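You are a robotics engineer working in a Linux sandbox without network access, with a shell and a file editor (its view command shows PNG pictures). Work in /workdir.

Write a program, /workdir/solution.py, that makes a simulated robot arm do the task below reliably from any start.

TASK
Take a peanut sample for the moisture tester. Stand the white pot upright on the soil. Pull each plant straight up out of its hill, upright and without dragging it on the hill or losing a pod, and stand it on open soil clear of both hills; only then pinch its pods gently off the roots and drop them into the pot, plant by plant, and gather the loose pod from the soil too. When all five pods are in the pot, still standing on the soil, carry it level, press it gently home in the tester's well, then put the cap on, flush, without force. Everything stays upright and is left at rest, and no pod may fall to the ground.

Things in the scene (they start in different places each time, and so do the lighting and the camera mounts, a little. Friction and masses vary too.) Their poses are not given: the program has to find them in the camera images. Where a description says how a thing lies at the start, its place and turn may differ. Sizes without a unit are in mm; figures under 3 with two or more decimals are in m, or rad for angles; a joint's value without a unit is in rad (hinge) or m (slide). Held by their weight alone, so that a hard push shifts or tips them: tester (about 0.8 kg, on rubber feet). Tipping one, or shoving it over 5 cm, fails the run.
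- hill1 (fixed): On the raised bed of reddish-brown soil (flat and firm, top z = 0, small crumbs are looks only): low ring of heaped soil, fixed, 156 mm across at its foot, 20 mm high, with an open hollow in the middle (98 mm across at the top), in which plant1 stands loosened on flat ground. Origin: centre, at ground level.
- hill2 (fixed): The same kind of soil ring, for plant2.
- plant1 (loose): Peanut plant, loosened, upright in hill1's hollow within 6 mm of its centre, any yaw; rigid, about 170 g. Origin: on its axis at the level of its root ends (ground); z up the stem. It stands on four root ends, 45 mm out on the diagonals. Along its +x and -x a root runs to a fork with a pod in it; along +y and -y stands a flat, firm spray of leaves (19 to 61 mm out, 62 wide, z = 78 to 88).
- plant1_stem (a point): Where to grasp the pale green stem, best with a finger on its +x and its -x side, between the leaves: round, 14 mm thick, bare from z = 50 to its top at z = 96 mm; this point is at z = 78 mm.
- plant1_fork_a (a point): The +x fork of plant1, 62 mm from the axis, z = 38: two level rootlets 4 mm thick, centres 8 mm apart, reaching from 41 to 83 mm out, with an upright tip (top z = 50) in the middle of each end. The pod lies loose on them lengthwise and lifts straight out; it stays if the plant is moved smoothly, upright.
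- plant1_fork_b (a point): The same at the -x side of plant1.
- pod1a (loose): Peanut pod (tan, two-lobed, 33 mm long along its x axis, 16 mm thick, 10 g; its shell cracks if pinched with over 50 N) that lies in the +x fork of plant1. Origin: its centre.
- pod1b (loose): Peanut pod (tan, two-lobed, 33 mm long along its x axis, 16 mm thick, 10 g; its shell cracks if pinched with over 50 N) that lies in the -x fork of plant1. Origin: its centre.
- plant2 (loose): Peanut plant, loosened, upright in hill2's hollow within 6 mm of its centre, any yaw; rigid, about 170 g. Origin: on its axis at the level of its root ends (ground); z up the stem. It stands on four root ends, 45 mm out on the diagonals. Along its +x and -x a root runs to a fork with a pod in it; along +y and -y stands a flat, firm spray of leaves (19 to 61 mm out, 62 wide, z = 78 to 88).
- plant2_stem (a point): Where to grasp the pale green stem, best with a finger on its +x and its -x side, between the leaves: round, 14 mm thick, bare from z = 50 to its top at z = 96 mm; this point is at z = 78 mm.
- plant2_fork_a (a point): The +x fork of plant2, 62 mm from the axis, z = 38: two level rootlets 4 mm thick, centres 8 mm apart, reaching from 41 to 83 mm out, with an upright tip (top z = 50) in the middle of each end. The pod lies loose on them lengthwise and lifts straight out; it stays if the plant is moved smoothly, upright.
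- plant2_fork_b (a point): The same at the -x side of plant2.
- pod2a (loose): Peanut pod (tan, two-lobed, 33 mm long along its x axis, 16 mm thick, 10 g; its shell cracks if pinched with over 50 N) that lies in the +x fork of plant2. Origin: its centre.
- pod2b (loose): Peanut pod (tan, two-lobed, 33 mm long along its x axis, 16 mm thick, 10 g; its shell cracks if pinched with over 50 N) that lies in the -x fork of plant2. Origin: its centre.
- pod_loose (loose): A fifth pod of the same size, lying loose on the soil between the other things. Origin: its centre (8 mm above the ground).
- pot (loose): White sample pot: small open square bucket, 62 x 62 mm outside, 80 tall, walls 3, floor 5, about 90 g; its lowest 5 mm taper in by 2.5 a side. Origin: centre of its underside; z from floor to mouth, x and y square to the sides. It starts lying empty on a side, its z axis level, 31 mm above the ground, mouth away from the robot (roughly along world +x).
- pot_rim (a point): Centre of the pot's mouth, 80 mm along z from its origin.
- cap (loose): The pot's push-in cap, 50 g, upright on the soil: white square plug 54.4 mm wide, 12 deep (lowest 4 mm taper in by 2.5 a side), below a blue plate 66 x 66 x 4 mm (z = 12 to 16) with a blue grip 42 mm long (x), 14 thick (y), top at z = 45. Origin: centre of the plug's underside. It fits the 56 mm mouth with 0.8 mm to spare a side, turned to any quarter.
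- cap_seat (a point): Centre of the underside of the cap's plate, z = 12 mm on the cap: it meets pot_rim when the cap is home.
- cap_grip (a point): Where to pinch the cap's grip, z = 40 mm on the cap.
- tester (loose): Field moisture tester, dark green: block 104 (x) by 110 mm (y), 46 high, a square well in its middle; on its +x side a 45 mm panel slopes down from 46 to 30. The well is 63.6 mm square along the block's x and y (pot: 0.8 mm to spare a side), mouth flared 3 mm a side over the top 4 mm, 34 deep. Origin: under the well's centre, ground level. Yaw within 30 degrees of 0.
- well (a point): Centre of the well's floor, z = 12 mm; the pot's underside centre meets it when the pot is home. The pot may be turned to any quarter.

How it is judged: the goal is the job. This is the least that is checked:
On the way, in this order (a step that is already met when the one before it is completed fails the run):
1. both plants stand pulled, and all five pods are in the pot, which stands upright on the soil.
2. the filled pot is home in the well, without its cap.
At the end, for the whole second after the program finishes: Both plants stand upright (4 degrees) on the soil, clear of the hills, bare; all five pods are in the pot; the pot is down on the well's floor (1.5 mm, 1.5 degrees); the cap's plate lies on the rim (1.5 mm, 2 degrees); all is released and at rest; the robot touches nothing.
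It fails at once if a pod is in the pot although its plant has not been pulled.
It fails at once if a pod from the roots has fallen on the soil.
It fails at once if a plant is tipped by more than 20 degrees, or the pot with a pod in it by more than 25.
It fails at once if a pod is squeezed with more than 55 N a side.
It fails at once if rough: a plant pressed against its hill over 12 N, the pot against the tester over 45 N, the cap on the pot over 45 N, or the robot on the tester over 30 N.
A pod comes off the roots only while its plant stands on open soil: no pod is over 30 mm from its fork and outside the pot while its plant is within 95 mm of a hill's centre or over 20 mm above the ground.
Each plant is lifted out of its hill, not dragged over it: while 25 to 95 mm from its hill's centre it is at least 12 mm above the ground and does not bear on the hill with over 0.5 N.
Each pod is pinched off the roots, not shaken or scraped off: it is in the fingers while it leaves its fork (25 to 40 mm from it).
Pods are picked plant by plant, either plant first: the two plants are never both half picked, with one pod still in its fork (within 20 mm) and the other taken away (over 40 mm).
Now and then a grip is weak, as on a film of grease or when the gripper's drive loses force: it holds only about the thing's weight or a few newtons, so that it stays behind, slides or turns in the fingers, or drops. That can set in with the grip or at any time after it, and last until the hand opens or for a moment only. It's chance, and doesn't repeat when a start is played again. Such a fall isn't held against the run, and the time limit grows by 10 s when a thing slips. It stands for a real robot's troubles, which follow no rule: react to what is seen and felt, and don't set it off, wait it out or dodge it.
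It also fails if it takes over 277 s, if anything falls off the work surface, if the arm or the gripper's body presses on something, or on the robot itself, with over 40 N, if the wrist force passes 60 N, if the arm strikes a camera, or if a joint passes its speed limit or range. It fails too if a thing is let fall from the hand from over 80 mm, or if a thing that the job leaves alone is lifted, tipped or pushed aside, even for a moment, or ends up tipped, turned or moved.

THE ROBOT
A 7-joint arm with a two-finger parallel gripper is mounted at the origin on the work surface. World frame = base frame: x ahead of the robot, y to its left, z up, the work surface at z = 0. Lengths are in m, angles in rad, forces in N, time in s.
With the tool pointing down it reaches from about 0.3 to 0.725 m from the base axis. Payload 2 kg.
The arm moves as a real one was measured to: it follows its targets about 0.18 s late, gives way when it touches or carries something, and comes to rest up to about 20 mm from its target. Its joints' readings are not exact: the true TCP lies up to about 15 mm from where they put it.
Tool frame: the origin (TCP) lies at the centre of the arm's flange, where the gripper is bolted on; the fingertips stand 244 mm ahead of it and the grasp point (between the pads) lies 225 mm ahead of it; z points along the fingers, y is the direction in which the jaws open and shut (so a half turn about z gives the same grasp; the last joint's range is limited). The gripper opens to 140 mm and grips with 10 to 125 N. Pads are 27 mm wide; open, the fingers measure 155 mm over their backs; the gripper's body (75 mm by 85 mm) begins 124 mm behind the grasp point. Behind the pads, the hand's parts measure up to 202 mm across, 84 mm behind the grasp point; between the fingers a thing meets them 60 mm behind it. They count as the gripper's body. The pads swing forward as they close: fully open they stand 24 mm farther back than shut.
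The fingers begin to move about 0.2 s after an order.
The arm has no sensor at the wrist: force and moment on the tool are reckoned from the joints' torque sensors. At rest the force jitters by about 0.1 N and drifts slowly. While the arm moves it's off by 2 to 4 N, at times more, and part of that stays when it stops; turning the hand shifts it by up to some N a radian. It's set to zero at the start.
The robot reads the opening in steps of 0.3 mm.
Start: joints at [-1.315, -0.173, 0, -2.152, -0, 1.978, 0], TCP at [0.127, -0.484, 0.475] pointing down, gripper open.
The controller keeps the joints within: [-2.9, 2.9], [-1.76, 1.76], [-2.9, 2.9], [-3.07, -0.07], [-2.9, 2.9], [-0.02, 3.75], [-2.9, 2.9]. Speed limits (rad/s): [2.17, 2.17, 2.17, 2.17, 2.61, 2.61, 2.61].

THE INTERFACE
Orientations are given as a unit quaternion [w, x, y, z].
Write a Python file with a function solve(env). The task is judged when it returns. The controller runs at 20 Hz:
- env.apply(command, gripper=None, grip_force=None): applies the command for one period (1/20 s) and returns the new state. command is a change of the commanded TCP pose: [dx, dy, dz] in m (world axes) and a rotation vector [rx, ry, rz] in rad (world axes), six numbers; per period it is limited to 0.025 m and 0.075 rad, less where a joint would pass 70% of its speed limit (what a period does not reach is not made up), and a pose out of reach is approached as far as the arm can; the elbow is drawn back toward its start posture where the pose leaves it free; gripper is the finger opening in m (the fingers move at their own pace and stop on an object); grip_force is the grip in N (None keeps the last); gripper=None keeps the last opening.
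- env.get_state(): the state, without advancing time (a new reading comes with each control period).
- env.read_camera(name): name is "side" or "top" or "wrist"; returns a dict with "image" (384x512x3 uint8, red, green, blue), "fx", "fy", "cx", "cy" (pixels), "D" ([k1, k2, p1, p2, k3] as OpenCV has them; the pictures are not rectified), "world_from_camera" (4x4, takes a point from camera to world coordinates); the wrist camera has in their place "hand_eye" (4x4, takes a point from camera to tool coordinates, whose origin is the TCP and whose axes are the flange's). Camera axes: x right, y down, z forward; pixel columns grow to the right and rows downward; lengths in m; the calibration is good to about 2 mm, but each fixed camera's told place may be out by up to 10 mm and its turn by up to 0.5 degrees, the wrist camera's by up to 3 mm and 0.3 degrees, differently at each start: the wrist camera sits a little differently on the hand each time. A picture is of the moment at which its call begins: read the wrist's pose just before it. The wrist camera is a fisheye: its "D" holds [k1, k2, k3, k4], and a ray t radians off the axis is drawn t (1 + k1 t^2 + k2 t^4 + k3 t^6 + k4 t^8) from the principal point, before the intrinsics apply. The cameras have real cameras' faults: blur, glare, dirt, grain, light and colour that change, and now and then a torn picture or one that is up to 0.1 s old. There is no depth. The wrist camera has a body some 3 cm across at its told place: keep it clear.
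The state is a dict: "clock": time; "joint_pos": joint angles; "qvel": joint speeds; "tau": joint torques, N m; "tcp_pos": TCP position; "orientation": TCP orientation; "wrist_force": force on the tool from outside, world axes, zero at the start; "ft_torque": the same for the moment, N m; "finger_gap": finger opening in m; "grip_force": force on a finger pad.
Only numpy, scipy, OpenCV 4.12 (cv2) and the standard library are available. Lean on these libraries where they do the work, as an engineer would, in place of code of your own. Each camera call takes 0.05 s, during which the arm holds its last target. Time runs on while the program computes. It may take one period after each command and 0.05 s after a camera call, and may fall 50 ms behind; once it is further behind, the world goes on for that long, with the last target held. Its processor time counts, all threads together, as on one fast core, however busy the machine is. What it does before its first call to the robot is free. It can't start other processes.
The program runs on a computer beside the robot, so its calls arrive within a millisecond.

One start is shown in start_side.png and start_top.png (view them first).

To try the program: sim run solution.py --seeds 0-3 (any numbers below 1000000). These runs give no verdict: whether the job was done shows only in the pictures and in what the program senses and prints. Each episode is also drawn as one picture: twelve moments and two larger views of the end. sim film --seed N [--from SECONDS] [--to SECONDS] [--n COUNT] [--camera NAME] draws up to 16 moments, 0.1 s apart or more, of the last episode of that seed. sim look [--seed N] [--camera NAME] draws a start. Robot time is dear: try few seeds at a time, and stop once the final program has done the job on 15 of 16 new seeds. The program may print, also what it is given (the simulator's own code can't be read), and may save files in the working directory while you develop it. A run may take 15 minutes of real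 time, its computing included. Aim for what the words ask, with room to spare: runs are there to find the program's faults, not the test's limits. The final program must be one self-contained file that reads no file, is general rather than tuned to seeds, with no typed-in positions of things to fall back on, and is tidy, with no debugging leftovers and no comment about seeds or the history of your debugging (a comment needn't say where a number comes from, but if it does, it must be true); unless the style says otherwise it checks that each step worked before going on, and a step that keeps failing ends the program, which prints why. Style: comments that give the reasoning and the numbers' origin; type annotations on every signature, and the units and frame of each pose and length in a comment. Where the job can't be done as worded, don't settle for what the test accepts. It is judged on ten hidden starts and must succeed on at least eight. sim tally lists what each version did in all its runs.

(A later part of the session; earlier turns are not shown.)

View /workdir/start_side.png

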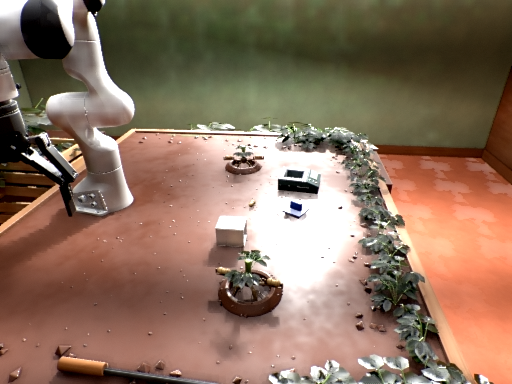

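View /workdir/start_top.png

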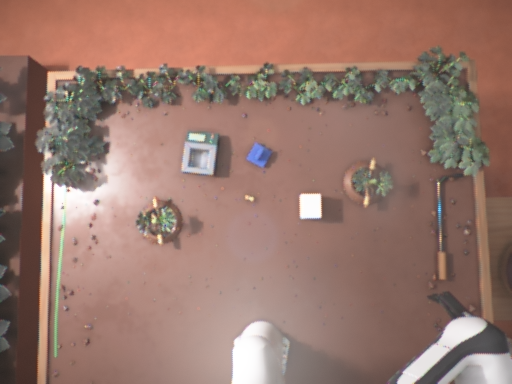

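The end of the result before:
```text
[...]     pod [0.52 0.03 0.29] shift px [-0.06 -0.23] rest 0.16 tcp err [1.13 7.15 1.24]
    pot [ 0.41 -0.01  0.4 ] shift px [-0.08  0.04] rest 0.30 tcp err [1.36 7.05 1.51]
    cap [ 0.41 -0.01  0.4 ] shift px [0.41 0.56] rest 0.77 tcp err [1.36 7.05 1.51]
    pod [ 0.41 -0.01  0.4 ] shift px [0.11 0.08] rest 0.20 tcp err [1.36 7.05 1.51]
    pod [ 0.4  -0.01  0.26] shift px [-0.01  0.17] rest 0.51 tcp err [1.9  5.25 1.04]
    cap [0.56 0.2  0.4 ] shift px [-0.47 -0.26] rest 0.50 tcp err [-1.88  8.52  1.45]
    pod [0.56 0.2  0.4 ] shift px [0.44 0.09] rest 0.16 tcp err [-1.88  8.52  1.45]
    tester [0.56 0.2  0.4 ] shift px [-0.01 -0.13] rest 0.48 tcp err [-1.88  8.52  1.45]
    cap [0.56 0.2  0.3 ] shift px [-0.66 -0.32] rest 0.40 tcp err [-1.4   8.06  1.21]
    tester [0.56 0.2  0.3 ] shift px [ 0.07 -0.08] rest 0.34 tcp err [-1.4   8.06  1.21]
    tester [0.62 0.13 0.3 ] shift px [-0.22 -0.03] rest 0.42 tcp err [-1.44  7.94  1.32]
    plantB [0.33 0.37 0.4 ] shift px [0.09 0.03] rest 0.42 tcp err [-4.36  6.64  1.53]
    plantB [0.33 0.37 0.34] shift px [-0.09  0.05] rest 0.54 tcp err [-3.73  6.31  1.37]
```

```bash
cd /workdir; cat > dev/a6.py <<'E'
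import sys,time; sys.path.insert(0,'dev')
from vis import *; from mos import *; import pickle
np.set_printoptions(precision=2,suppress=True,linewidth=150)
top=pickle.load(open('data/e1_0.pkl','rb'))['top']; K=np.array([[top['fx'],0,top['cx']],[0,top['fy'],top['cy']],[0,0,1]])
def peaks(score,n,apart):
    score=score.copy(); out=[]
    for i in range(n):
        _,v,_,at=cv2.minMaxLoc(score); out.append((np.array(at,float),v)); cv2.circle(score,at,apart,-1e9,-1)
    return out
def ground(v,px,z):
    d=np.concatenate([(px-v.K[:2,2])/v.K[[0,1],[0,1]],np.ones(px.shape[:-1]+(1,))],-1)@v.T[:3,:3].T
    return v.T[:3,3]+d*(z-v.T[2,3])/d[...,2:]
def layout(v):
    im=v.image; W=ground(v,np.stack(np.meshgrid(np.arange(512.),np.arange(384.)),-1),.04); r=np.hypot(W[...,0],W[...,1])
    free=((r>.27)&(r<.76)&(W[...,0]>.22)&(W[...,0]<.74)&(abs(W[...,1])<.57)).astype(np.float32)
    d=cv2.GaussianBlur(im,(0,0),.8)-cv2.medianBlur(im.astype(np.uint8),71); R,G,B=cv2.split(d)
    box=lambda a,n:cv2.blur(a,(n,n))
    out={}; info=[]
    def take(k,px,z,rad):
        out[k]=ground(v,px,z); free[np.linalg.norm(W[...,:2]-out[k][:2],axis=2)<rad]=0
    p=peaks(box(B-(R+G)/2,15)*free,2,25); take('cap',p[0][0],.02,.06); info.append(p[1][1]/p[0][1])
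    c=[]
    for px,_ in peaks(box(G-R,33)*free,4,30):
        T,s=search([v],tester_shape,pose(ground(v,px,.046)*[1,1,0]),.036,.56,.004,.08,1.); c.append((s,T))
    c.sort(key=lambda a:-a[0]); T=c[0][1]; take('tester',v.project(carry(T,np.array([.02,0,.046]))),.046,.09); info+= [c[0][0],c[1][0]]
    p=peaks(cv2.erode(box(B+G,3),np.ones((11,11)))*free,2,25); info.append(p[1][1]/p[0][1]); take('pot',p[0][0],.062,.065)
    rough=np.linalg.norm(d-cv2.GaussianBlur(d,(0,0),2.5),axis=2)
    p=peaks(cv2.GaussianBlur((rough+abs(G-R)*.5)*free,(0,0),9)*free,3,36); info.append(p[2][1]/p[1][1])
    for i in (0,1): take(f'plant{i}',p[i][0],.06,.095)
    t=G+.3*R-.6*B; t=cv2.GaussianBlur(t,(0,0),1.5)-cv2.GaussianBlur(t,(0,0),4)
    p=peaks(t*free,2,8); info.append(p[1][1]/p[0][1]); take('pod',p[0][0],.008,.02)
    return out,info
ims=[]
for s in range(40):
    im=cv2.undistort(cv2.imread(f'looks/top_{s}.png')[...,::-1].copy(),K,top['D']); v=View(im.astype(np.float32),K,top['world_from_camera'],np.ones((384,512),np.uint8))
    t0=time.time(); o,info=layout(v); print(s,np.array(info),round(time.time()-t0,2))
    for k,p in o.items():
        u=tuple(v.project(p).round().astype(int)); cv2.circle(im,u,2,(255,0,0),-1); cv2.putText(im,k[:3],(u[0]+6,u[1]-8),0,.4,(0,0,0))
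    ims.append(im[100:270,90:430])
mosaic(ims,'m0.png',5,list(range(40)))
E
python3 dev/a6.py
```

View /workdir/m0.png

```text
0 [0.32 0.85 0.73 0.09 0.27 0.46] 1.69
1 [0.41 0.79 0.74 0.19 0.31 0.45] 1.5
2 [0.31 0.87 0.74 0.2  0.41 0.66] 1.59
3 [0.35 0.89 0.73 0.2  0.32 0.35] 1.52
4 [0.33 0.85 0.73 0.23 0.37 0.24] 1.5
5 [0.26 0.77 0.74 0.11 0.36 0.47] 1.44
6 [0.34 0.88 0.74 0.12 0.47 0.95] 1.5
7 [0.35 0.85 0.73 0.12 0.33 0.33] 1.49
8 [0.34 0.84 0.71 0.09 0.35 0.84] 1.29
9 [0.46 0.81 0.77 0.19 0.41 0.91] 1.42
10 [0.33 0.87 0.75 0.14 0.28 0.99] 1.4
11 [0.68 0.7  0.63 0.49 0.59 0.92] 1.4
12 [0.38 0.82 0.75 0.18 0.43 0.33] 1.45
13 [0.29 0.85 0.7  0.22 0.45 0.34] 1.45
14 [0.32 0.87 0.7  0.18 0.34 0.6 ] 1.29
15 [0.33 0.84 0.7  0.1  0.28 0.31] 1.32
16 [0.32 0.83 0.74 0.14 0.37 0.4 ] 1.37
17 [0.29 0.86 0.74 0.1  0.29 0.25] 1.55
18 [0.36 0.73 0.72 0.14 0.28 0.92] 1.53
19 [0.24 0.83 0.69 0.19 0.4  0.61] 1.54
20 [0.29 0.84 0.75 0.18 0.35 0.83] 1.49
21 [0.3  0.84 0.71 0.2  0.31 0.44] 1.48
22 [0.33 0.85 0.74 0.14 0.27 0.29] 1.51
23 [0.3  0.82 0.7  0.15 0.31 0.29] 1.6
24 [0.33 0.85 0.73 0.13 0.37 0.34] 1.21
25 [0.31 0.86 0.71 0.1  0.39 0.32] 1.34
26 [0.33 0.86 0.71 0.19 0.3  0.31] 1.38
27 [0.34 0.84 0.73 0.14 0.33 0.28] 1.31
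28 [0.3  0.85 0.7  0.08 0.35 0.22] 1.34
29 [0.34 0.85 0.72 0.19 0.42 0.49] 1.54
30 [0.3  0.86 0.73 0.18 0.29 0.29] 1.52
31 [0.27 0.84 0.73 0.22 0.41 0.63] 1.4
32 [0.26 0.71 0.64 0.12 0.33 0.25] 1.48
33 [0.27 0.84 0.72 0.17 0.37 0.24] 1.53
34 [0.37 0.87 0.68 0.12 0.32 0.41] 1.44
35 [0.28 0.85 0.73 0.18 0.3  0.34] 1.48
36 [0.32 0.83 0.73 0.21 0.28 0.75] 1.58
37 [0.41 0.87 0.76 0.17 0.27 0.66] 1.33
38 [0.35 0.86 0.76 0.1  0.33 0.43] 1.5
39 [0.35 0.79 0.71 0.24 0.23 0.5 ] 1.41
```

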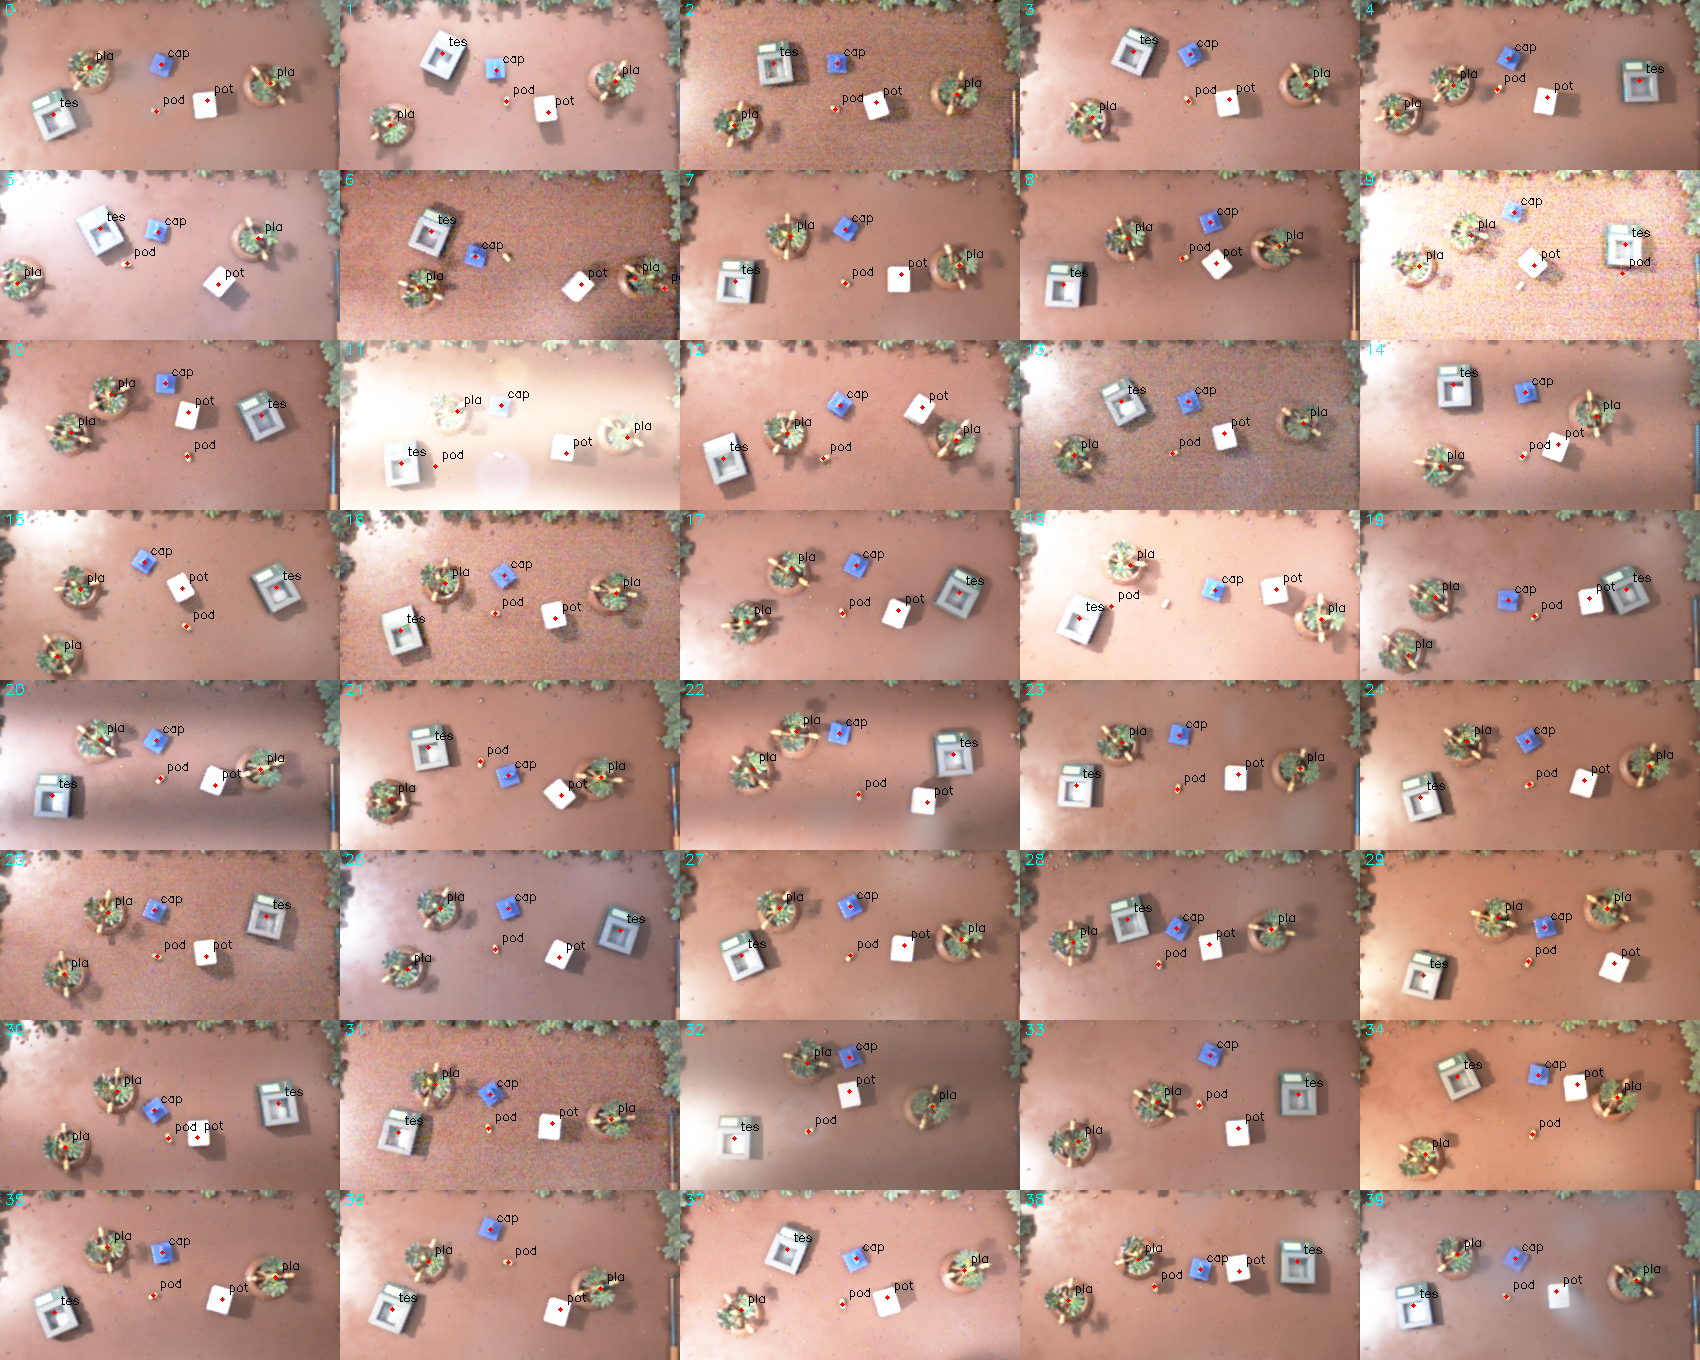

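```bash
cd /workdir; cat > solution.py <<'E'
"""Take a peanut sample: stand the pot up, pull and strip two plants, load the tester, cap the pot.

The top camera gives the rough layout.  A sweep with the wrist camera then fits wire-frame models
of the things to the edges in the pictures, and those fits calibrate the joints' offsets and the
camera's mount.  Every grasp is aimed from a fresh look just above it, and every carry is watched,
so that a thing that slips is put down, found again and taken anew.

Units: m, rad, N, s, unless a comment says px.  A pose is a 4x4 matrix that takes points from the
thing's own frame to the frame named beside it.  Frames: "world" is the robot's base, soil at z = 0;
"tool" is the flange; "hand" is the tool frame moved to the grasp point.  Sizes of things and of
the gripper are those of the task description unless a comment says otherwise.
"""
from __future__ import annotations

from collections.abc import Callable, Iterable, Sequence
from dataclasses import dataclass, field
from functools import partial
from typing import Any

import cv2
import numpy as np
from numpy.linalg import inv, norm
from scipy.optimize import least_squares
from scipy.spatial.transform import Rotation

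Array = np.ndarray
Vector = Sequence[float] | Array
Shape = Callable[[Array], Array]  # the eye's place in a thing's frame -> the edges seen from there

X, Y, Z = np.eye(3)
TICK = 0.05  # s, one control period


class Failure(Exception):
    """A step has kept failing; the program ends."""


class Setback(Exception):
    """One try at a step has failed; the step may be tried again."""


# ---------------------------------------------------------------------------------------- geometry

def pose(xyz: Vector = (0, 0, 0), yaw: float = 0.0, pitch: float = 0.0, roll: float = 0.0) -> Array:
    """Pose from a place (m) and z-y-x angles (rad), in whichever frame they are given."""
    out = np.eye(4)
    out[:3, :3] = Rotation.from_euler("ZYX", [yaw, pitch, roll]).as_matrix()
    out[:3, 3] = xyz
    return out


def down(xyz: Vector, yaw: float, pitch: float = 0.0) -> Array:
    """Hand pose with the fingers down; a positive pitch leans them toward the hand's -x."""
    return pose(xyz, yaw, pitch, np.pi)


def transform(frame: Array, points: Array) -> Array:
    """Points (..., 3) of a frame, in the frame its pose is given in."""
    return points @ frame[:3, :3].T + frame[:3, 3]


def nudged(frame: Array, shift: Vector = (0, 0, 0), turn: Vector = (0, 0, 0)) -> Array:
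    """A pose shifted (m) and turned about its own origin (rotation vector), on the outer axes."""
    out = frame.copy()
    out[:3, 3] += shift
    out[:3, :3] = cv2.Rodrigues(np.asarray(turn, float))[0] @ frame[:3, :3]
    return out


def at_height(frame: Array, z: float) -> Array:
    """A world pose moved straight up or down to z (m)."""
    return nudged(frame, Z * (z - frame[2, 3]))


def difference(a: Array, b: Array) -> Array:
    """Shift (m) and rotation vector (rad) that take pose b to pose a, on the outer axes."""
    return np.r_[a[:3, 3] - b[:3, 3], Rotation.from_matrix(a[:3, :3] @ b[:3, :3].T).as_rotvec()]


def wrap(angle: float) -> float:
    return (angle + np.pi) % (2 * np.pi) - np.pi


def yaw_of(frame: Array) -> float:
    return float(np.arctan2(frame[1, 0], frame[0, 0]))


def bearing(frame: Array) -> float:
    """Direction (rad) of a world pose from the robot's base."""
    return float(np.arctan2(frame[1, 3], frame[0, 3]))


def tilt_of(frame: Array) -> float:
    """Angle (rad) between a world pose's z axis and the vertical."""
    return float(np.arccos(min(1.0, abs(frame[2, 2]))))


def apart(a: Array, b: Array) -> float:
    """Level distance (m) between two world poses."""
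    return float(norm(a[:2, 3] - b[:2, 3]))


def upright(frame: Array, z: float = 0.0) -> Array:
    """A world pose made level at height z (m), keeping its place and yaw."""
    return pose((*frame[:2, 3], z), yaw_of(frame))


def arc_between(start: Array, end: Array, shares: Array) -> Array:
    """World hand poses at the given shares of the way from start to end.

    The way is even in radius, bearing and yaw relative to the bearing, so it swings round the base
    rather than cutting across it, and never winds the last joint through its stop.
    """
    def polar(frame: Array) -> Array:
        yaw, pitch, roll = Rotation.from_matrix(frame[:3, :3]).as_euler("ZYX")
        return np.array([norm(frame[:2, 3]), bearing(frame), frame[2, 3],
                         wrap(yaw - bearing(frame)), pitch, wrap(roll - np.pi)])

    r, side, z, yaw, pitch, roll = (polar(start) + shares[:, None] * (polar(end) - polar(start))).T
    out = np.tile(np.eye(4), (len(shares), 1, 1))
    out[:, :3, :3] = Rotation.from_euler("ZYX", np.c_[yaw + side, pitch, roll + np.pi]).as_matrix()
    out[:, :3, 3] = np.c_[r * np.cos(side), r * np.sin(side), z]
    return out


# ----------------------------------------------------------------------------------------- the arm

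# Modified Denavit-Hartenberg rows (a in m, d in m, sine of the twist) of a Franka arm, flange
# included; they reproduce the reported TCP pose from the reported joints.
LINKS = ((0, 0.333, 0), (0, 0, -1), (0, 0.316, 1), (0.0825, 0, 1), (-0.0825, 0.384, -1), (0, 0, 1),
         (0.088, 0.107, 1))
JOINT_LOW = np.array([-2.9, -1.76, -2.9, -3.07, -2.9, -0.02, -2.9])
JOINT_HIGH = np.array([2.9, 1.76, 2.9, -0.07, 2.9, 3.75, 2.9])
JOINT_STEP = 0.6 * TICK * np.array([2.17] * 4 + [2.61] * 3)  # rad a period: below the 70% cut-off
HAND = pose((0, 0, 0.225))  # the hand frame in the tool frame
WIDE = 0.14  # m, the fingers' full opening

# A model of the arm fitted to logged moves: springs in the joints and at the flange, dry friction
# and a steady sag.  The friction is what leaves it several mm short of a target.
JOINT_SPRING = np.diag([40.0, 30, 50, 25, 35, 25, 10])  # N m / rad
FLANGE_SPRING = np.diag([320.0] * 3 + [13.0] * 3)  # N / m and N m / rad, world axes
FRICTION = np.array([0.8, 1.1, 0.9, 1.0, 0.68, 0.55, 0.48])  # N m
SAG = np.array([0, -1.1, -0.1, 0.7, -0.05, -0.14, 0])  # N m


def kinematics(joints: Array) -> tuple[Array, Array]:
    """The tool's world pose and its 6x7 Jacobian (world axes)."""
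    frames = [np.eye(4)]
    for (a, d, s), cos, sin in zip(LINKS, np.cos(joints), np.sin(joints)):
        c = 1 - abs(s)
        frames.append(frames[-1] @ np.array([[cos, -sin, 0, a], [sin * c, cos * c, -s, -s * d],
                                             [sin * s, cos * s, c, c * d], [0, 0, 0, 1]]))
    axes, origins = np.array(frames[1:])[:, :3, 2:].transpose(2, 0, 1)
    return frames[-1], np.vstack([np.cross(axes, origins[-1] - origins).T, axes.T])


def reachable(hand: Array) -> bool:
    """Whether the arm, elbow up, reaches a world hand pose with room left in every joint."""
    goal = hand @ inv(HAND)
    joints = np.array([bearing(goal), 0.2, 0, -2.1, 0, 2.3, wrap(bearing(hand) - yaw_of(hand))])
    for _ in range(25):
        tool, jacobian = kinematics(joints)
        error = difference(goal, tool)
        if norm(error) < 1e-3:
            # Past -0.75 the elbow is nearly straight and the arm hardly steers.
            return bool(np.all(joints > JOINT_LOW + 0.12) and np.all(joints < JOINT_HIGH - 0.12)
                        and joints[3] < -0.75)
        jacobian[:, 2] = 0  # the controller draws the third joint back to zero
        joints += np.clip(np.linalg.pinv(jacobian) @ error, -0.4, 0.4)
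    return False


def fingertip(gap: float) -> float:
    """Tool z (m) of the fingertips at an opening (m): 100 mm links give the stated 24 mm swing."""
    return 0.144 + float(np.sqrt(0.1 ** 2 - (gap / 2 - 0.005) ** 2))


class Arm:
    """Servo for the hand's world pose that cancels the joints' friction and offsets."""

    def __init__(self, env: Any) -> None:
        self.env = env
        self.state = env.get_state()
        self.offsets = np.zeros(7)  # rad, true joint angle less its reading
        self.command = kinematics(self.state["joint_pos"])[0]  # tool pose the controller aims at
        self.goal = self.hand()  # world hand pose now wanted
        self.recent = [self.command] * 5  # the last goals, as tool poses by the readings
        self.trim = np.zeros(7)  # rad, integral of the joints' errors
        self.weight = 0.0  # N, of the thing in the hand
        self.opening = WIDE  # m, as ordered
        self.squeeze = 20.0  # N, as ordered

    def hand(self) -> Array:
        """The hand's world pose."""
        return kinematics(self.state["joint_pos"] + self.offsets)[0] @ HAND

    @property
    def gap(self) -> float:
        return float(self.state["finger_gap"])

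    @property
    def lift(self) -> float:
        """Upward force (N) on the tool; its zero wanders, so only changes mean anything."""
        return float(self.state["wrist_force"][2])

    def step(self, goal: Array, drive: float = 1.0, push: float = 0.0, learn: bool = True) -> None:
        """One period toward a world hand pose.

        drive scales the torque that breaks the friction; at 0 the friction holds the arm still.
        push (N) is a pure downward force.  learn must be off in contact, or the trim winds up.
        """
        tool, jacobian = kinematics(self.state["joint_pos"])
        to_joints = np.linalg.pinv(jacobian)
        target = tool @ inv(self.hand()) @ goal
        self.goal, self.recent = goal, self.recent[1:] + [target]
        # The arm runs about four periods late, so its error is taken against the goal of then.
        error = to_joints @ (0.3 * difference(self.recent[0], tool) + 0.7 * difference(self.recent[1], tool))
        if learn and drive:
            pace = np.abs(to_joints @ difference(target, self.recent[-2])).max() / TICK
            self.trim += 1.0 * TICK * np.clip(error, -0.006, 0.006) / (1 + 4 * pace)
        # Friction is met in the direction each joint will still have to go after coasting 0.1 s.
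        ahead = to_joints @ difference(target, tool) - 0.1 * self.state["qvel"]
        torque = SAG + drive * FRICTION * np.clip(ahead / 0.003, -1, 1) + jacobian[2] * (self.weight - push)
        spring = JOINT_SPRING + jacobian.T @ FLANGE_SPRING @ jacobian
        lead = jacobian @ (np.linalg.solve(spring, torque) + self.trim + 0.2 * drive * np.clip(error, -0.02, 0.02))
        change = difference(nudged(target, lead[:3], lead[3:]), self.command)
        # What the controller cuts off is lost, so stay inside its limits and make it up later.
        change /= max(1.0, norm(change[:3]) / 0.024, norm(change[3:]) / 0.072,
                      np.max(np.abs(to_joints @ change) / JOINT_STEP))
        self.command = nudged(self.command, change[:3], change[3:])
        self.state = self.env.apply(change, gripper=self.opening, grip_force=self.squeeze)

    def wait(self, seconds: float) -> None:
        for _ in range(round(seconds / TICK)):
            self.step(self.goal, drive=0.0)

    def move(self, goal: Array, speed: float = 0.4, spin: float = 1.2,
             watch: Callable[[], None] | None = None) -> None:
        """Go smoothly to a world hand pose at a peak speed (m/s) and spin (rad/s).

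        watch is called every period and may end the move by raising.
        """
        way = arc_between(self.goal, goal, np.linspace(0, 1, 5))
        legs = np.array([difference(b, a) for a, b in zip(way, way[1:])])
        length, angle = norm(legs[:, :3], axis=1).sum(), norm(legs[:, 3:], axis=1).sum()
        # The cubic's peak speed is 1.5 times its mean; the root keeps short moves under 4 x speed / s.
        seconds = max(1.5 * length / speed, 1.5 * angle / spin, np.sqrt(1.5 * length / speed), 0.2)
        share = np.linspace(0, 1, int(seconds / TICK) + 2)[1:]
        for target in arc_between(self.goal, goal, share ** 2 * (3 - 2 * share)):
            self.step(target)
            if watch:
                watch()

    def settle(self, within: float = 0.0008, watch: Callable[[], None] | None = None) -> None:
        """Come to rest within a distance (m) of the goal; give up improving after 1.5 s."""
        for _ in range(30):
            before = self.hand()
            self.step(self.goal)
            if watch:
                watch()
            error, moved = difference(self.goal, self.hand()), difference(self.hand(), before)
            if norm(error[:3]) < within and norm(error[3:]) < 8 * within and norm(moved[:3]) < 0.0005:
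                break
        self.wait(2 * TICK)

    def halt(self) -> None:
        """Stop and make the place reached the goal, so that no spring stays loaded."""
        for _ in range(5):
            self.step(self.hand(), drive=0.0)

    def press(self, lowest: float, force: float, wiggle: float = 0.0) -> None:
        """Sink at 30 mm/s until a force (N) no longer moves the hand, or down to world z = lowest.

        The wrist force is too rough in motion to find a light contact, so a stall is taken as the
        sign of one.  While stalled the hand gives way sideways, so that tapers can guide the
        thing, and rocks by wiggle (rad) to free a wedge.
        """
        aim, push, zero = self.goal, 0.0, self.lift
        for tick in range(120):
            before = self.hand()
            aim = at_height(aim, max(aim[2, 3] - 0.03 * TICK, before[2, 3] - 0.006))
            rock = wiggle * push / force * np.array([np.sin(0.9 * tick), np.cos(0.9 * tick), 2 * np.sin(0.6 * tick)])
            self.step(nudged(aim, turn=rock), push=push, learn=False)
            now = self.hand()
            stalled = tick > 5 and before[2, 3] - now[2, 3] < 0.008 * TICK
            push = push + (0.4 if wiggle else 1.2) if stalled else max(0.0, push - 2.0)
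            if push > 2:
                give = 0.3 * difference(now, aim)
                aim = nudged(aim, give[:3] * (1, 1, 0), give[3:] * Z)
            if push > force or now[2, 3] < lowest or self.lift - zero > 25:
                break
        self.halt()

    def close(self, width: float, force: float) -> None:
        """Close on a thing of a width (m), at 60 mm/s so as not to knock it, to a force (N)."""
        self.squeeze = force
        while self.opening > width - 0.005:
            self.opening -= 0.003
            self.wait(TICK)
        self.opening = 0.0
        self.wait(0.45)

    def release(self, opening: float) -> None:
        """Ease the fingers off a thing, then open them to an opening (m)."""
        self.weight = 0.0
        self.opening = min(self.gap + 0.004, opening)
        self.wait(0.15)
        self.opening = opening
        self.wait(0.3 + max(0.0, opening - self.gap) / 0.25)  # measured: the opening changes at 0.25 m/s


# --------------------------------------------------------------------- what the things look like

# An edge is a row of start, end (m, the thing's frame) and a colour.  Seen from the eye, the
# inside lies to its left.  The colour weights red, green and blue so that the inside comes out
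# higher than the outside, in shade and in glare alike; ANY takes a step of any kind.
ANY, WHITE, BLUE = (0, 0, 0), (-0.3, 0.5, 0.7), (-0.7, 0, 0.7)
TAN, GREY, DARK = (-0.5, 1.6, -0.7), (-1.0, 0.9, 0.4), (-0.3, -0.3, -0.3)
OPPONENT = np.array([[0.27, 0.27, 0.27], [1, -1, 0], [0, 0.7, -0.7]], np.float32)  # hue counts most


def line(a: Vector, b: Vector, colour: Vector, piece: float = 0.018) -> list[Array]:
    """Edges about piece (m) long from a to b, stopping short of the blurred corners."""
    a, b = np.array(a, float), np.array(b, float)
    ends = a + np.linspace(0.04, 0.96, max(1, round(norm(b - a) / piece)) + 1)[:, None] * (b - a)
    return [np.concatenate([p, q, colour]) for p, q in zip(ends, ends[1:])]


def loop(corners: Array, colour: Vector, piece: float = 0.018) -> list[Array]:
    """Edges round a polygon; sides under 6 mm are too short to measure."""
    return [edge for a, b in zip(corners, np.roll(corners, -1, 0)) if norm(a - b) > 0.006
            for edge in line(a, b, colour, piece)]


def arc(centre: Array, u: Array, v: Array, span: float, count: int, colour: Vector) -> list[Array]:
    """Edges on the circle with radius vectors u and v (m), span (rad) to either side of u."""
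    angles = np.linspace(-span, span, count + 1)[:, None]
    ends = centre + np.cos(angles) * u + np.sin(angles) * v
    return [np.concatenate([p, q, colour]) for p, q in zip(ends, ends[1:])]


def rectangle(half_x: float, half_y: float, z: float) -> Array:
    """Corners (m) of a level rectangle, anticlockwise from above."""
    return np.array([(half_x, -half_y, z), (half_x, half_y, z), (-half_x, half_y, z), (-half_x, -half_y, z)])


def silhouette(corners: Array, eye: Array) -> Array:
    """Those corners of a convex body that form its outline, anticlockwise as seen from the eye."""
    rays = corners - eye
    forward = rays.mean(0)
    right = np.cross(forward, np.eye(3)[np.argmin(np.abs(forward))])
    flat = np.c_[rays @ right, rays @ np.cross(right, forward)] / (rays @ forward)[:, None]
    return corners[cv2.convexHull(flat.astype(np.float32), returnPoints=False).ravel()]


POT_CORNERS = np.vstack([rectangle(0.031, 0.031, 0.08), rectangle(0.031, 0.031, 0.005),
                         rectangle(0.0285, 0.0285, 0)])  # m, pot frame
CAP_CORNERS = np.vstack([rectangle(0.033, 0.033, 0.012), rectangle(0.033, 0.033, 0.016),
                         rectangle(0.021, 0.007, 0.045)])  # m, cap frame
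# The pot on its side, in a frame on the soil below its middle with x toward its mouth.
LYING = pose((-0.04, 0, 0.031), pitch=np.pi / 2)
# Pod poses in the plant's frame: 8 mm lobes on rootlets at z = 38 mm rest with their centres at 47.
FORKS = (pose((0.062, 0, 0.047)), pose((-0.062, 0, 0.047)))


def pot_shape(eye: Array) -> Array:
    return np.array(loop(silhouette(POT_CORNERS, eye), WHITE) + loop(POT_CORNERS[:4], WHITE)
                    + loop(rectangle(0.028, 0.028, 0.08)[::-1], WHITE))


def lying_pot_shape(eye: Array) -> Array:
    corners = transform(LYING, POT_CORNERS)
    return np.array(loop(silhouette(corners, eye), WHITE) + loop(corners[[6, 7, 3, 2]], WHITE))


def cap_shape(eye: Array) -> Array:
    return np.array(loop(silhouette(CAP_CORNERS, eye), BLUE))


def turned_cap_shape(eye: Array) -> Array:
    """The cap with the top of its grip, which tells its quarters apart."""
    return np.vstack([cap_shape(eye), loop(CAP_CORNERS[8:], ANY, 0.012)])


def tester_shape(eye: Array) -> Array:
    """The top face with the panel, and the well's flared mouth; the same from every eye above."""
    top = rectangle(0.052, 0.055, 0.046)
    outline = np.vstack([top[0], (0.097, -0.055, 0.03), (0.097, 0.055, 0.03), top[1:]])
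    return np.array(loop(outline, GREY, 0.022) + line(top[0], top[1], ANY, 0.025)
                    + loop(rectangle(0.0348, 0.0348, 0.046), ANY, 0.022))


def pod_shape(eye: Array, centre: Vector = (0, 0, 0)) -> Array:
    """The outer two thirds of each lobe's outline."""
    edges = []
    for side in (-1, 1):
        lobe = centre + side * 0.0085 * X
        toward = (eye - lobe) / norm(eye - lobe)
        outward = side * (X - toward * toward[0])
        outward *= 0.008 / norm(outward)
        edges += arc(lobe, outward, np.cross(toward, outward), 2.1, 6, TAN)
    return np.array(edges)


def plant_shape(eye: Array, pods: Iterable[int] = (0, 1)) -> Array:
    """The stem's top, the two roots (5 mm thick in the pictures) and the pods still in the forks."""
    edges = arc(0.096 * Z, 0.007 * X, 0.007 * Y, np.pi, 10, TAN)
    for side in (-1, 1):
        sides = rectangle(0.01, 0.0025, 0.038) + side * 0.028 * X
        edges += line(sides[1], sides[2], TAN, 0.01) + line(sides[3], sides[0], TAN, 0.01)
    return np.vstack([edges] + [pod_shape(eye, FORKS[i][:3, 3]) for i in pods])


def pads_shape(eye: Array) -> Array:
    """The open pads' inner faces, in the tool frame; in the pictures they stand 0.8 mm wider."""
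    edges, tip = [], fingertip(WIDE)
    for side in (-1, 1):
        inner, outer = side * (WIDE / 2 + 0.0008), side * (WIDE / 2 + 0.0075)
        corners = [(-0.0135, outer, tip), (-0.0135, inner, tip), (0.0135, inner, tip),
                   (0.0135, inner, tip - 0.04)][::-side]
        for a, b in zip(corners, corners[1:]):
            edges += line(a, b, DARK, 0.009)
        edges += line((-0.0135, inner, tip), (-0.0135, inner, tip - 0.03), ANY, 0.015)
    return np.array(edges)


def finger_parts(gap: float) -> list[Array]:
    """Corners (m, tool frame) of hulls round each pad and each linkage, sized from the pictures."""
    tip, half = fingertip(gap), gap / 2
    # Each hull joins cross-sections (half width in x, inner y, outer y, z).
    hulls = ([(0.0135, half, half + 0.0075, tip - back) for back in (0, 0.022, 0.044, 0.066)],
             [(0.019, half, half + 0.02, tip - 0.05), (0.019, half, half + 0.034, tip - 0.065),
              (0.019, half / 2, half + 0.034, tip - 0.1), (0.037, 0.006, 0.064, 0.1)])
    return [np.array([(face * x, side * y, z) for x, *ys, z in hull for face in (-1, 1) for y in ys])
            for side in (-1, 1) for hull in hulls]


# ------------------------------------------------------------------------------------------ vision

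# The fisheye pictures are redrawn as this pinhole camera would take them (px).
WRIST_MATRIX = np.array([[335.0, 0, 319.5], [0, 335.0, 223.5], [0, 0, 1]])
WRIST_SIZE = (640, 448)


@dataclass
class View:
    """An undistorted picture."""
    image: Array  # float32 red, green, blue
    matrix: Array  # pinhole intrinsics, px
    camera: Array  # the camera's world pose
    valid: Array  # uint8, 0 where the scene is hidden
    joints: Array | None = None  # rad, as read when a wrist picture was taken
    slopes: dict[float, list[Array]] = field(default_factory=dict)

    def project(self, points: Array) -> Array:
        """Pixels of world points."""
        local = transform(inv(self.camera), points)
        return local[..., :2] / np.maximum(local[..., 2:], 1e-3) * np.diag(self.matrix)[:2] + self.matrix[:2, 2]

    def ground(self, pixels: Array, z: float) -> Array:
        """World points at height z (m) that are seen at the pixels."""
        rays = np.insert(pixels, 2, 1.0, axis=-1) @ (self.camera[:3, :3] @ inv(self.matrix)).T
        return self.camera[:3, 3] + rays * (z - self.camera[2, 3]) / rays[..., 2:]

    def hide(self, points: Array) -> None:
        """Ignore what lies in the hull of some world points, and 3 px round it."""
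        hull = cv2.convexHull(self.project(points).round().astype(np.int32))
        cv2.fillConvexPoly(self.valid, hull, 0)
        cv2.polylines(self.valid, [hull], True, 0, 6)
        self.slopes.clear()

    def contrast(self, pixels: Array, normals: Array, colours: Array, blur: float) -> Array:
        """Colour step (grey levels a px) across each edge, for pixels of shape (tries, edges, points, 2).

        The step is averaged along an edge before its size is taken, so that grain cancels.
        """
        if blur not in self.slopes:
            smooth = cv2.GaussianBlur(self.image, (0, 0), blur)
            smooth = [cv2.Sobel(smooth, cv2.CV_32F, 1 - axis, axis, scale=np.sqrt(blur) / 8) for axis in (0, 1)]
            self.slopes[blur] = [cv2.bitwise_and(slope, slope, mask=self.valid) for slope in smooth]
        along = pixels.astype(np.float32).transpose(2, 0, 1, 3)
        across, downward = (sum(cv2.remap(slope, at, None, cv2.INTER_LINEAR) for at in along)
                            for slope in self.slopes[blur])
        step = (across * normals[:, :1] + downward * normals[:, 1:]) / -len(along)
        return np.where(colours.any(1), np.maximum(np.einsum("nmc,mc->nm", step, colours), 0),
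                        norm(step @ OPPONENT.T, axis=2))


@dataclass
class Marks:
    """Where a shape's edges were found in one view."""
    points: Array  # m, the edges' middles in the thing's frame
    normals: Array  # their outward directions in the picture
    levels: Array  # px, normal . pixel of the line found
    weights: Array  # 0 to 1, how clear each is
    seen: Array  # whether each is in sight

    def errors(self, view: View, place: Array) -> Array:
        """How far (px) the edges are off with the thing at a world pose."""
        return (view.project(transform(place, self.points)) * self.normals).sum(1) - self.levels


@dataclass
class Fit:
    place: Array  # world pose
    quality: float  # 0 to 1, the share of the edges in sight that lie on a clear step


def clarity(contrast: Array) -> Array:
    """Contrast squashed to 0..1, so that many faint edges outvote a few strong ones."""
    return contrast / (contrast + 2.0)


def lay_out(view: View, shape: Shape, place: Array, count: int) -> tuple[Array, Array, Array, Array]:
    """count points on each edge (m, thing's frame), their pixels, the edges' normals and colours."""
    edges = shape(transform(inv(place), view.camera[:3, 3]))
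    shares = (np.arange(count)[:, None] + 0.5) / count
    points = edges[:, None, :3] + shares * (edges[:, None, 3:6] - edges[:, None, :3])
    pixels = view.project(transform(place, points))
    along = pixels[:, -1] - pixels[:, 0]
    normals = np.c_[-along[:, 1], along[:, 0]] / np.maximum(norm(along, axis=1, keepdims=True), 1e-6)
    return points, pixels, normals.astype(np.float32), edges[:, 6:].astype(np.float32)


def scan(views: Sequence[View], shape: Shape, place: Array, shifts: Array, blur: float = 2.0) -> Array:
    """Score (0 to 1) of a shape at a world pose moved by each of the shifts (m, world)."""
    total = np.zeros(len(shifts))
    for view in views:
        points, _, normals, colours = lay_out(view, shape, place, 2)
        to_pixels = view.matrix @ view.camera[:3, :3].T
        rays = ((transform(place, points) - view.camera[:3, 3]) @ to_pixels.T).astype(np.float32)
        rays = rays + (shifts @ to_pixels.T).astype(np.float32)[:, None, None]
        total += clarity(view.contrast(rays[..., :2] / rays[..., 2:], normals, colours, blur)).mean(1)
    return total / len(views)


def spread(reach: float, step: float) -> Array:
    """Evenly spaced values, 0 among them, that cover -reach to reach."""
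    count = np.ceil(reach / step)
    return np.arange(-count, count + 1) * step


def search(views: Sequence[View], shape: Shape, starts: Iterable[Array], reach: float,
           step: float = 0.0025, blur: float = 2.0) -> list[Fit]:
    """The best level shift within reach (m) for each world pose in starts, best first."""
    shifts = np.stack(np.meshgrid(spread(reach, step), spread(reach, step), 0.0), -1).reshape(-1, 3)
    fits = []
    for start in starts:
        scores = scan(views, shape, start, shifts, blur)
        fits.append(Fit(nudged(start, shifts[scores.argmax()]), float(scores.max())))
    return sorted(fits, key=lambda fit: -fit.quality)


def turns(place: Array, reach: float, step: float = 0.07) -> list[Array]:
    """A world pose turned about the vertical, within reach (rad)."""
    return [nudged(place, turn=Z * angle) for angle in spread(reach, step)]


def match(view: View, shape: Shape, place: Array, reach: float) -> Marks:
    """Find each edge within reach (px) of where a world pose puts it, preferring the nearer steps."""
    points, pixels, normals, colours = lay_out(view, shape, place, 5)
    offsets = spread(reach, 0.5)
    profile = view.contrast(pixels + offsets[:, None, None, None] * normals[:, None], normals, colours, 1.0)
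    peaks = profile[1:-1] * ((profile[1:-1] > profile[:-2]) & (profile[1:-1] >= profile[2:]))
    best, each = np.argmax(peaks * np.exp(-(offsets[1:-1, None] / reach) ** 2), 0), np.arange(len(points))
    before, top, after = (profile[best + i, each] for i in range(3))
    vertex = offsets[best + 1] + 0.25 * (before - after) / np.minimum(before - 2 * top + after, -1e-6)
    seen = cv2.remap(view.valid, pixels.astype(np.float32), None, cv2.INTER_NEAREST).all(1)
    weights = clarity(peaks[best, each]) * seen
    levels = (pixels.mean(1) * normals).sum(1) + np.where(weights > 0, vertex, 0)
    return Marks(points.mean(1), normals, levels, weights, seen)


def refine(views: Sequence[View], shape: Shape, start: Array, doubt: Vector) -> Fit:
    """Fit a shape near a world pose; doubt is that pose's spread in shift (m) and turn (rad)."""
    def placed(x: Array) -> Array:
        return nudged(start, *np.split(x * doubt, 2))

    def errors(x: Array) -> Array:
        place = placed(x)
        return np.concatenate([mark.errors(view, place) for view, mark in zip(views, marks)])

    x = np.zeros(6)
    for reach in (4.0, 3.0, 2.5):
        marks = [match(view, shape, placed(x), reach) for view in views]
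        weights = np.concatenate([mark.weights for mark in marks])
        # Over a few px the errors are linear in the pose, which keeps the robust fit quick.
        base = errors(x)
        slope = np.array([(errors(x + 1e-3 * axis) - base) / 1e-3 for axis in np.eye(6)]).T
        system = np.vstack([slope * np.sqrt(weights)[:, None], np.eye(6)])
        rest = np.r_[(base - slope @ x) * np.sqrt(weights), np.zeros(6)]
        x = least_squares(lambda v: system @ v + rest, x, lambda v: system.copy(), loss="cauchy",
                          f_scale=reach / 4, max_nfev=10).x
    in_sight = max(sum(mark.seen.sum() for mark in marks), 0.4 * len(weights))
    return Fit(placed(x), float((weights * np.exp(-0.5 * errors(x) ** 2)).sum() / in_sight))


def locate(views: Sequence[View], shape: Shape, starts: Iterable[Array], reach: float,
           height: float = 0.001, lean: float = 0.0) -> Fit:
    """Search round world poses and refine the best; height (m) and lean (rad) are their doubts."""
    return max((refine(views, shape, fit.place, (0.005, 0.005, height, lean, lean, 0.1))
                for fit in search(views, shape, starts, reach)[:3]), key=lambda fit: fit.quality)


def peaks(score: Array, count: int, spacing: int) -> list[Array]:
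    """Pixels of a map's highest peaks, at least spacing (px) apart."""
    score, found = score.copy(), []
    for _ in range(count):
        at = cv2.minMaxLoc(score)[3]
        found.append(np.array(at, float))
        cv2.circle(score, at, spacing, -1e9, -1)
    return found


def intrinsics(shot: dict[str, Any]) -> Array:
    return np.array([[shot["fx"], 0, shot["cx"]], [0, shot["fy"], shot["cy"]], [0, 0, 1]])


class Eyes:
    """The cameras."""

    def __init__(self, arm: Arm) -> None:
        self.arm = arm
        shot = arm.env.read_camera("wrist")
        self.mount = shot["hand_eye"]  # the wrist camera's pose in the tool frame
        self.maps = cv2.fisheye.initUndistortRectifyMap(
            intrinsics(shot), shot["D"], np.eye(3), WRIST_MATRIX, WRIST_SIZE, cv2.CV_32FC1)
        drawn = cv2.remap(np.ones(shot["image"].shape[:2], np.uint8), *self.maps, cv2.INTER_NEAREST)
        self.field = cv2.erode(drawn, np.ones((9, 9), np.uint8), borderValue=0)
        self.field[405:] = 0  # the gripper's body

    def top(self) -> View:
        shots = [self.arm.env.read_camera("top") for _ in range(5)]
        image = np.median([shot["image"] for shot in shots], axis=0).astype(np.float32)
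        matrix = intrinsics(shots[0])
        return View(cv2.undistort(image, matrix, shots[0]["D"]), matrix, shots[0]["world_from_camera"],
                    np.ones(image.shape[:2], np.uint8))

    def wrist(self, still: bool = True) -> View:
        """A wrist view; at rest, the median of three pictures, which drops a torn one and some grain."""
        joints = self.arm.env.get_state()["joint_pos"]
        image = self.arm.env.read_camera("wrist")["image"]
        if still:
            joints = self.arm.env.get_state()["joint_pos"]
            second, third = (self.arm.env.read_camera("wrist")["image"] for _ in range(2))
            image = cv2.max(cv2.min(image, second), cv2.min(cv2.max(image, second), third))
        self.arm.state = self.arm.env.get_state()
        smooth = cv2.medianBlur(image, 3)
        image = np.where(cv2.absdiff(image, smooth) > 25, smooth, image).astype(np.float32)  # dead pixels
        tool = kinematics(joints + self.arm.offsets)[0]
        view = View(cv2.remap(image, *self.maps, cv2.INTER_LINEAR, borderMode=cv2.BORDER_REPLICATE),
                    WRIST_MATRIX, tool @ self.mount, self.field.copy(), joints)
        for part in finger_parts(self.arm.gap):
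            view.hide(transform(tool, part))
        return view

    def relay(self, views: Iterable[View]) -> None:
        """Give wrist views the camera poses of the present calibration."""
        for view in views:
            view.camera = kinematics(view.joints + self.arm.offsets)[0] @ self.mount

    def find_mount(self, views: Sequence[View]) -> None:
        """Shift the camera's mount until the open pads are drawn where they are seen."""
        in_tool = [View(view.image, view.matrix, self.mount, self.field) for view in views]
        start = search(in_tool, pads_shape, [np.eye(4)], 0.005, step=0.001)[0].place
        pads = refine(in_tool, pads_shape, start, (0.003, 0.003, 0.002, 0, 0, 0))
        self.mount = inv(pads.place) @ self.mount
        self.relay(views)

    def calibrate(self, sightings: Sequence[tuple[View, Thing, Marks]]) -> None:
        """Bundle adjustment of the joints' offsets, the camera's turn and the places of things on the soil."""
        things = list(dict.fromkeys(thing for _, thing, _ in sightings))
        views = list({id(view): view for view, _, _ in sightings}.values())
        starts = [upright(thing.place, thing.rest) for thing in things]
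        offsets, mount = self.arm.offsets, self.mount

        def errors(x: Array) -> Array:
            self.arm.offsets = offsets + x[:7]
            # The camera turns about the grasp point, which keeps the pads where they were seen.
            self.mount = nudged(HAND, turn=x[7:10]) @ inv(HAND) @ mount
            self.relay(views)
            for thing, start, (dx, dy, turn) in zip(things, starts, x[10:].reshape(-1, 3)):
                thing.place = nudged(start, (dx, dy, 0), Z * turn)
            # Priors: 15 mm at the TCP is some 0.015 rad in a joint; the mount turns by up to 0.3 degrees.
            return np.concatenate([marks.errors(view, thing.place) * np.sqrt(marks.weights)
                                   for view, thing, marks in sightings]
                                  + [self.arm.offsets / 0.015, x[7:10] / 0.002])

        errors(least_squares(errors, np.zeros(10 + 3 * len(things)), loss="soft_l1", f_scale=0.7,
                             x_scale=0.01, max_nfev=6).x)
        self.arm.goal = self.arm.hand()


# --------------------------------------------------------------------------------------- the scene

@dataclass(eq=False)
class Thing:
    name: str
    shape: Shape | None
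    # Blocks that stand on the soil and enclose it, in its frame (m): middle x, half x, half y,
    # radius added all round, top.
    blocks: Sequence[tuple[float, float, float, float, float]]
    place: Array  # world pose
    rest: float = 0.0  # m, world z of its origin when it is on the soil

    def corners(self) -> list[Array]:
        """World corners (m) of each block."""
        return [transform(upright(self.place), np.vstack([rectangle(hx + r, hy + r, z) for z in (0, top)]) + x * X)
                for x, hx, hy, r, top in self.blocks]


HILL_BLOCKS = ((0, 0, 0, 0.084, 0.02),)  # 6 mm wider, as its plant stands in for its centre
PLANT_BLOCKS = ((0, 0.031, 0.061, 0.002, 0.096), (0, 0.077, 0, 0.008, 0.056))  # leaves, forks
POT_BLOCKS = ((0, 0.031, 0.031, 0, 0.08),)
LYING_POT_BLOCKS = ((0, 0.04, 0.031, 0, 0.062),)
CAP_BLOCKS = ((0, 0.033, 0.033, 0, 0.016), (0, 0.021, 0.007, 0, 0.045))
TESTER_BLOCKS = ((0.0225, 0.0745, 0.055, 0, 0.046),)
POD_BLOCKS = ((0, 0.0085, 0, 0.008, 0.016),)
# Lowest outer points (m, plant frame) of a plant's root ends, forks and leaves.
PLANT_POINTS = np.vstack([rectangle(0.035, 0.035, 0), rectangle(0.085, 0.008, 0.034), rectangle(0.06, 0.008, 0.034),
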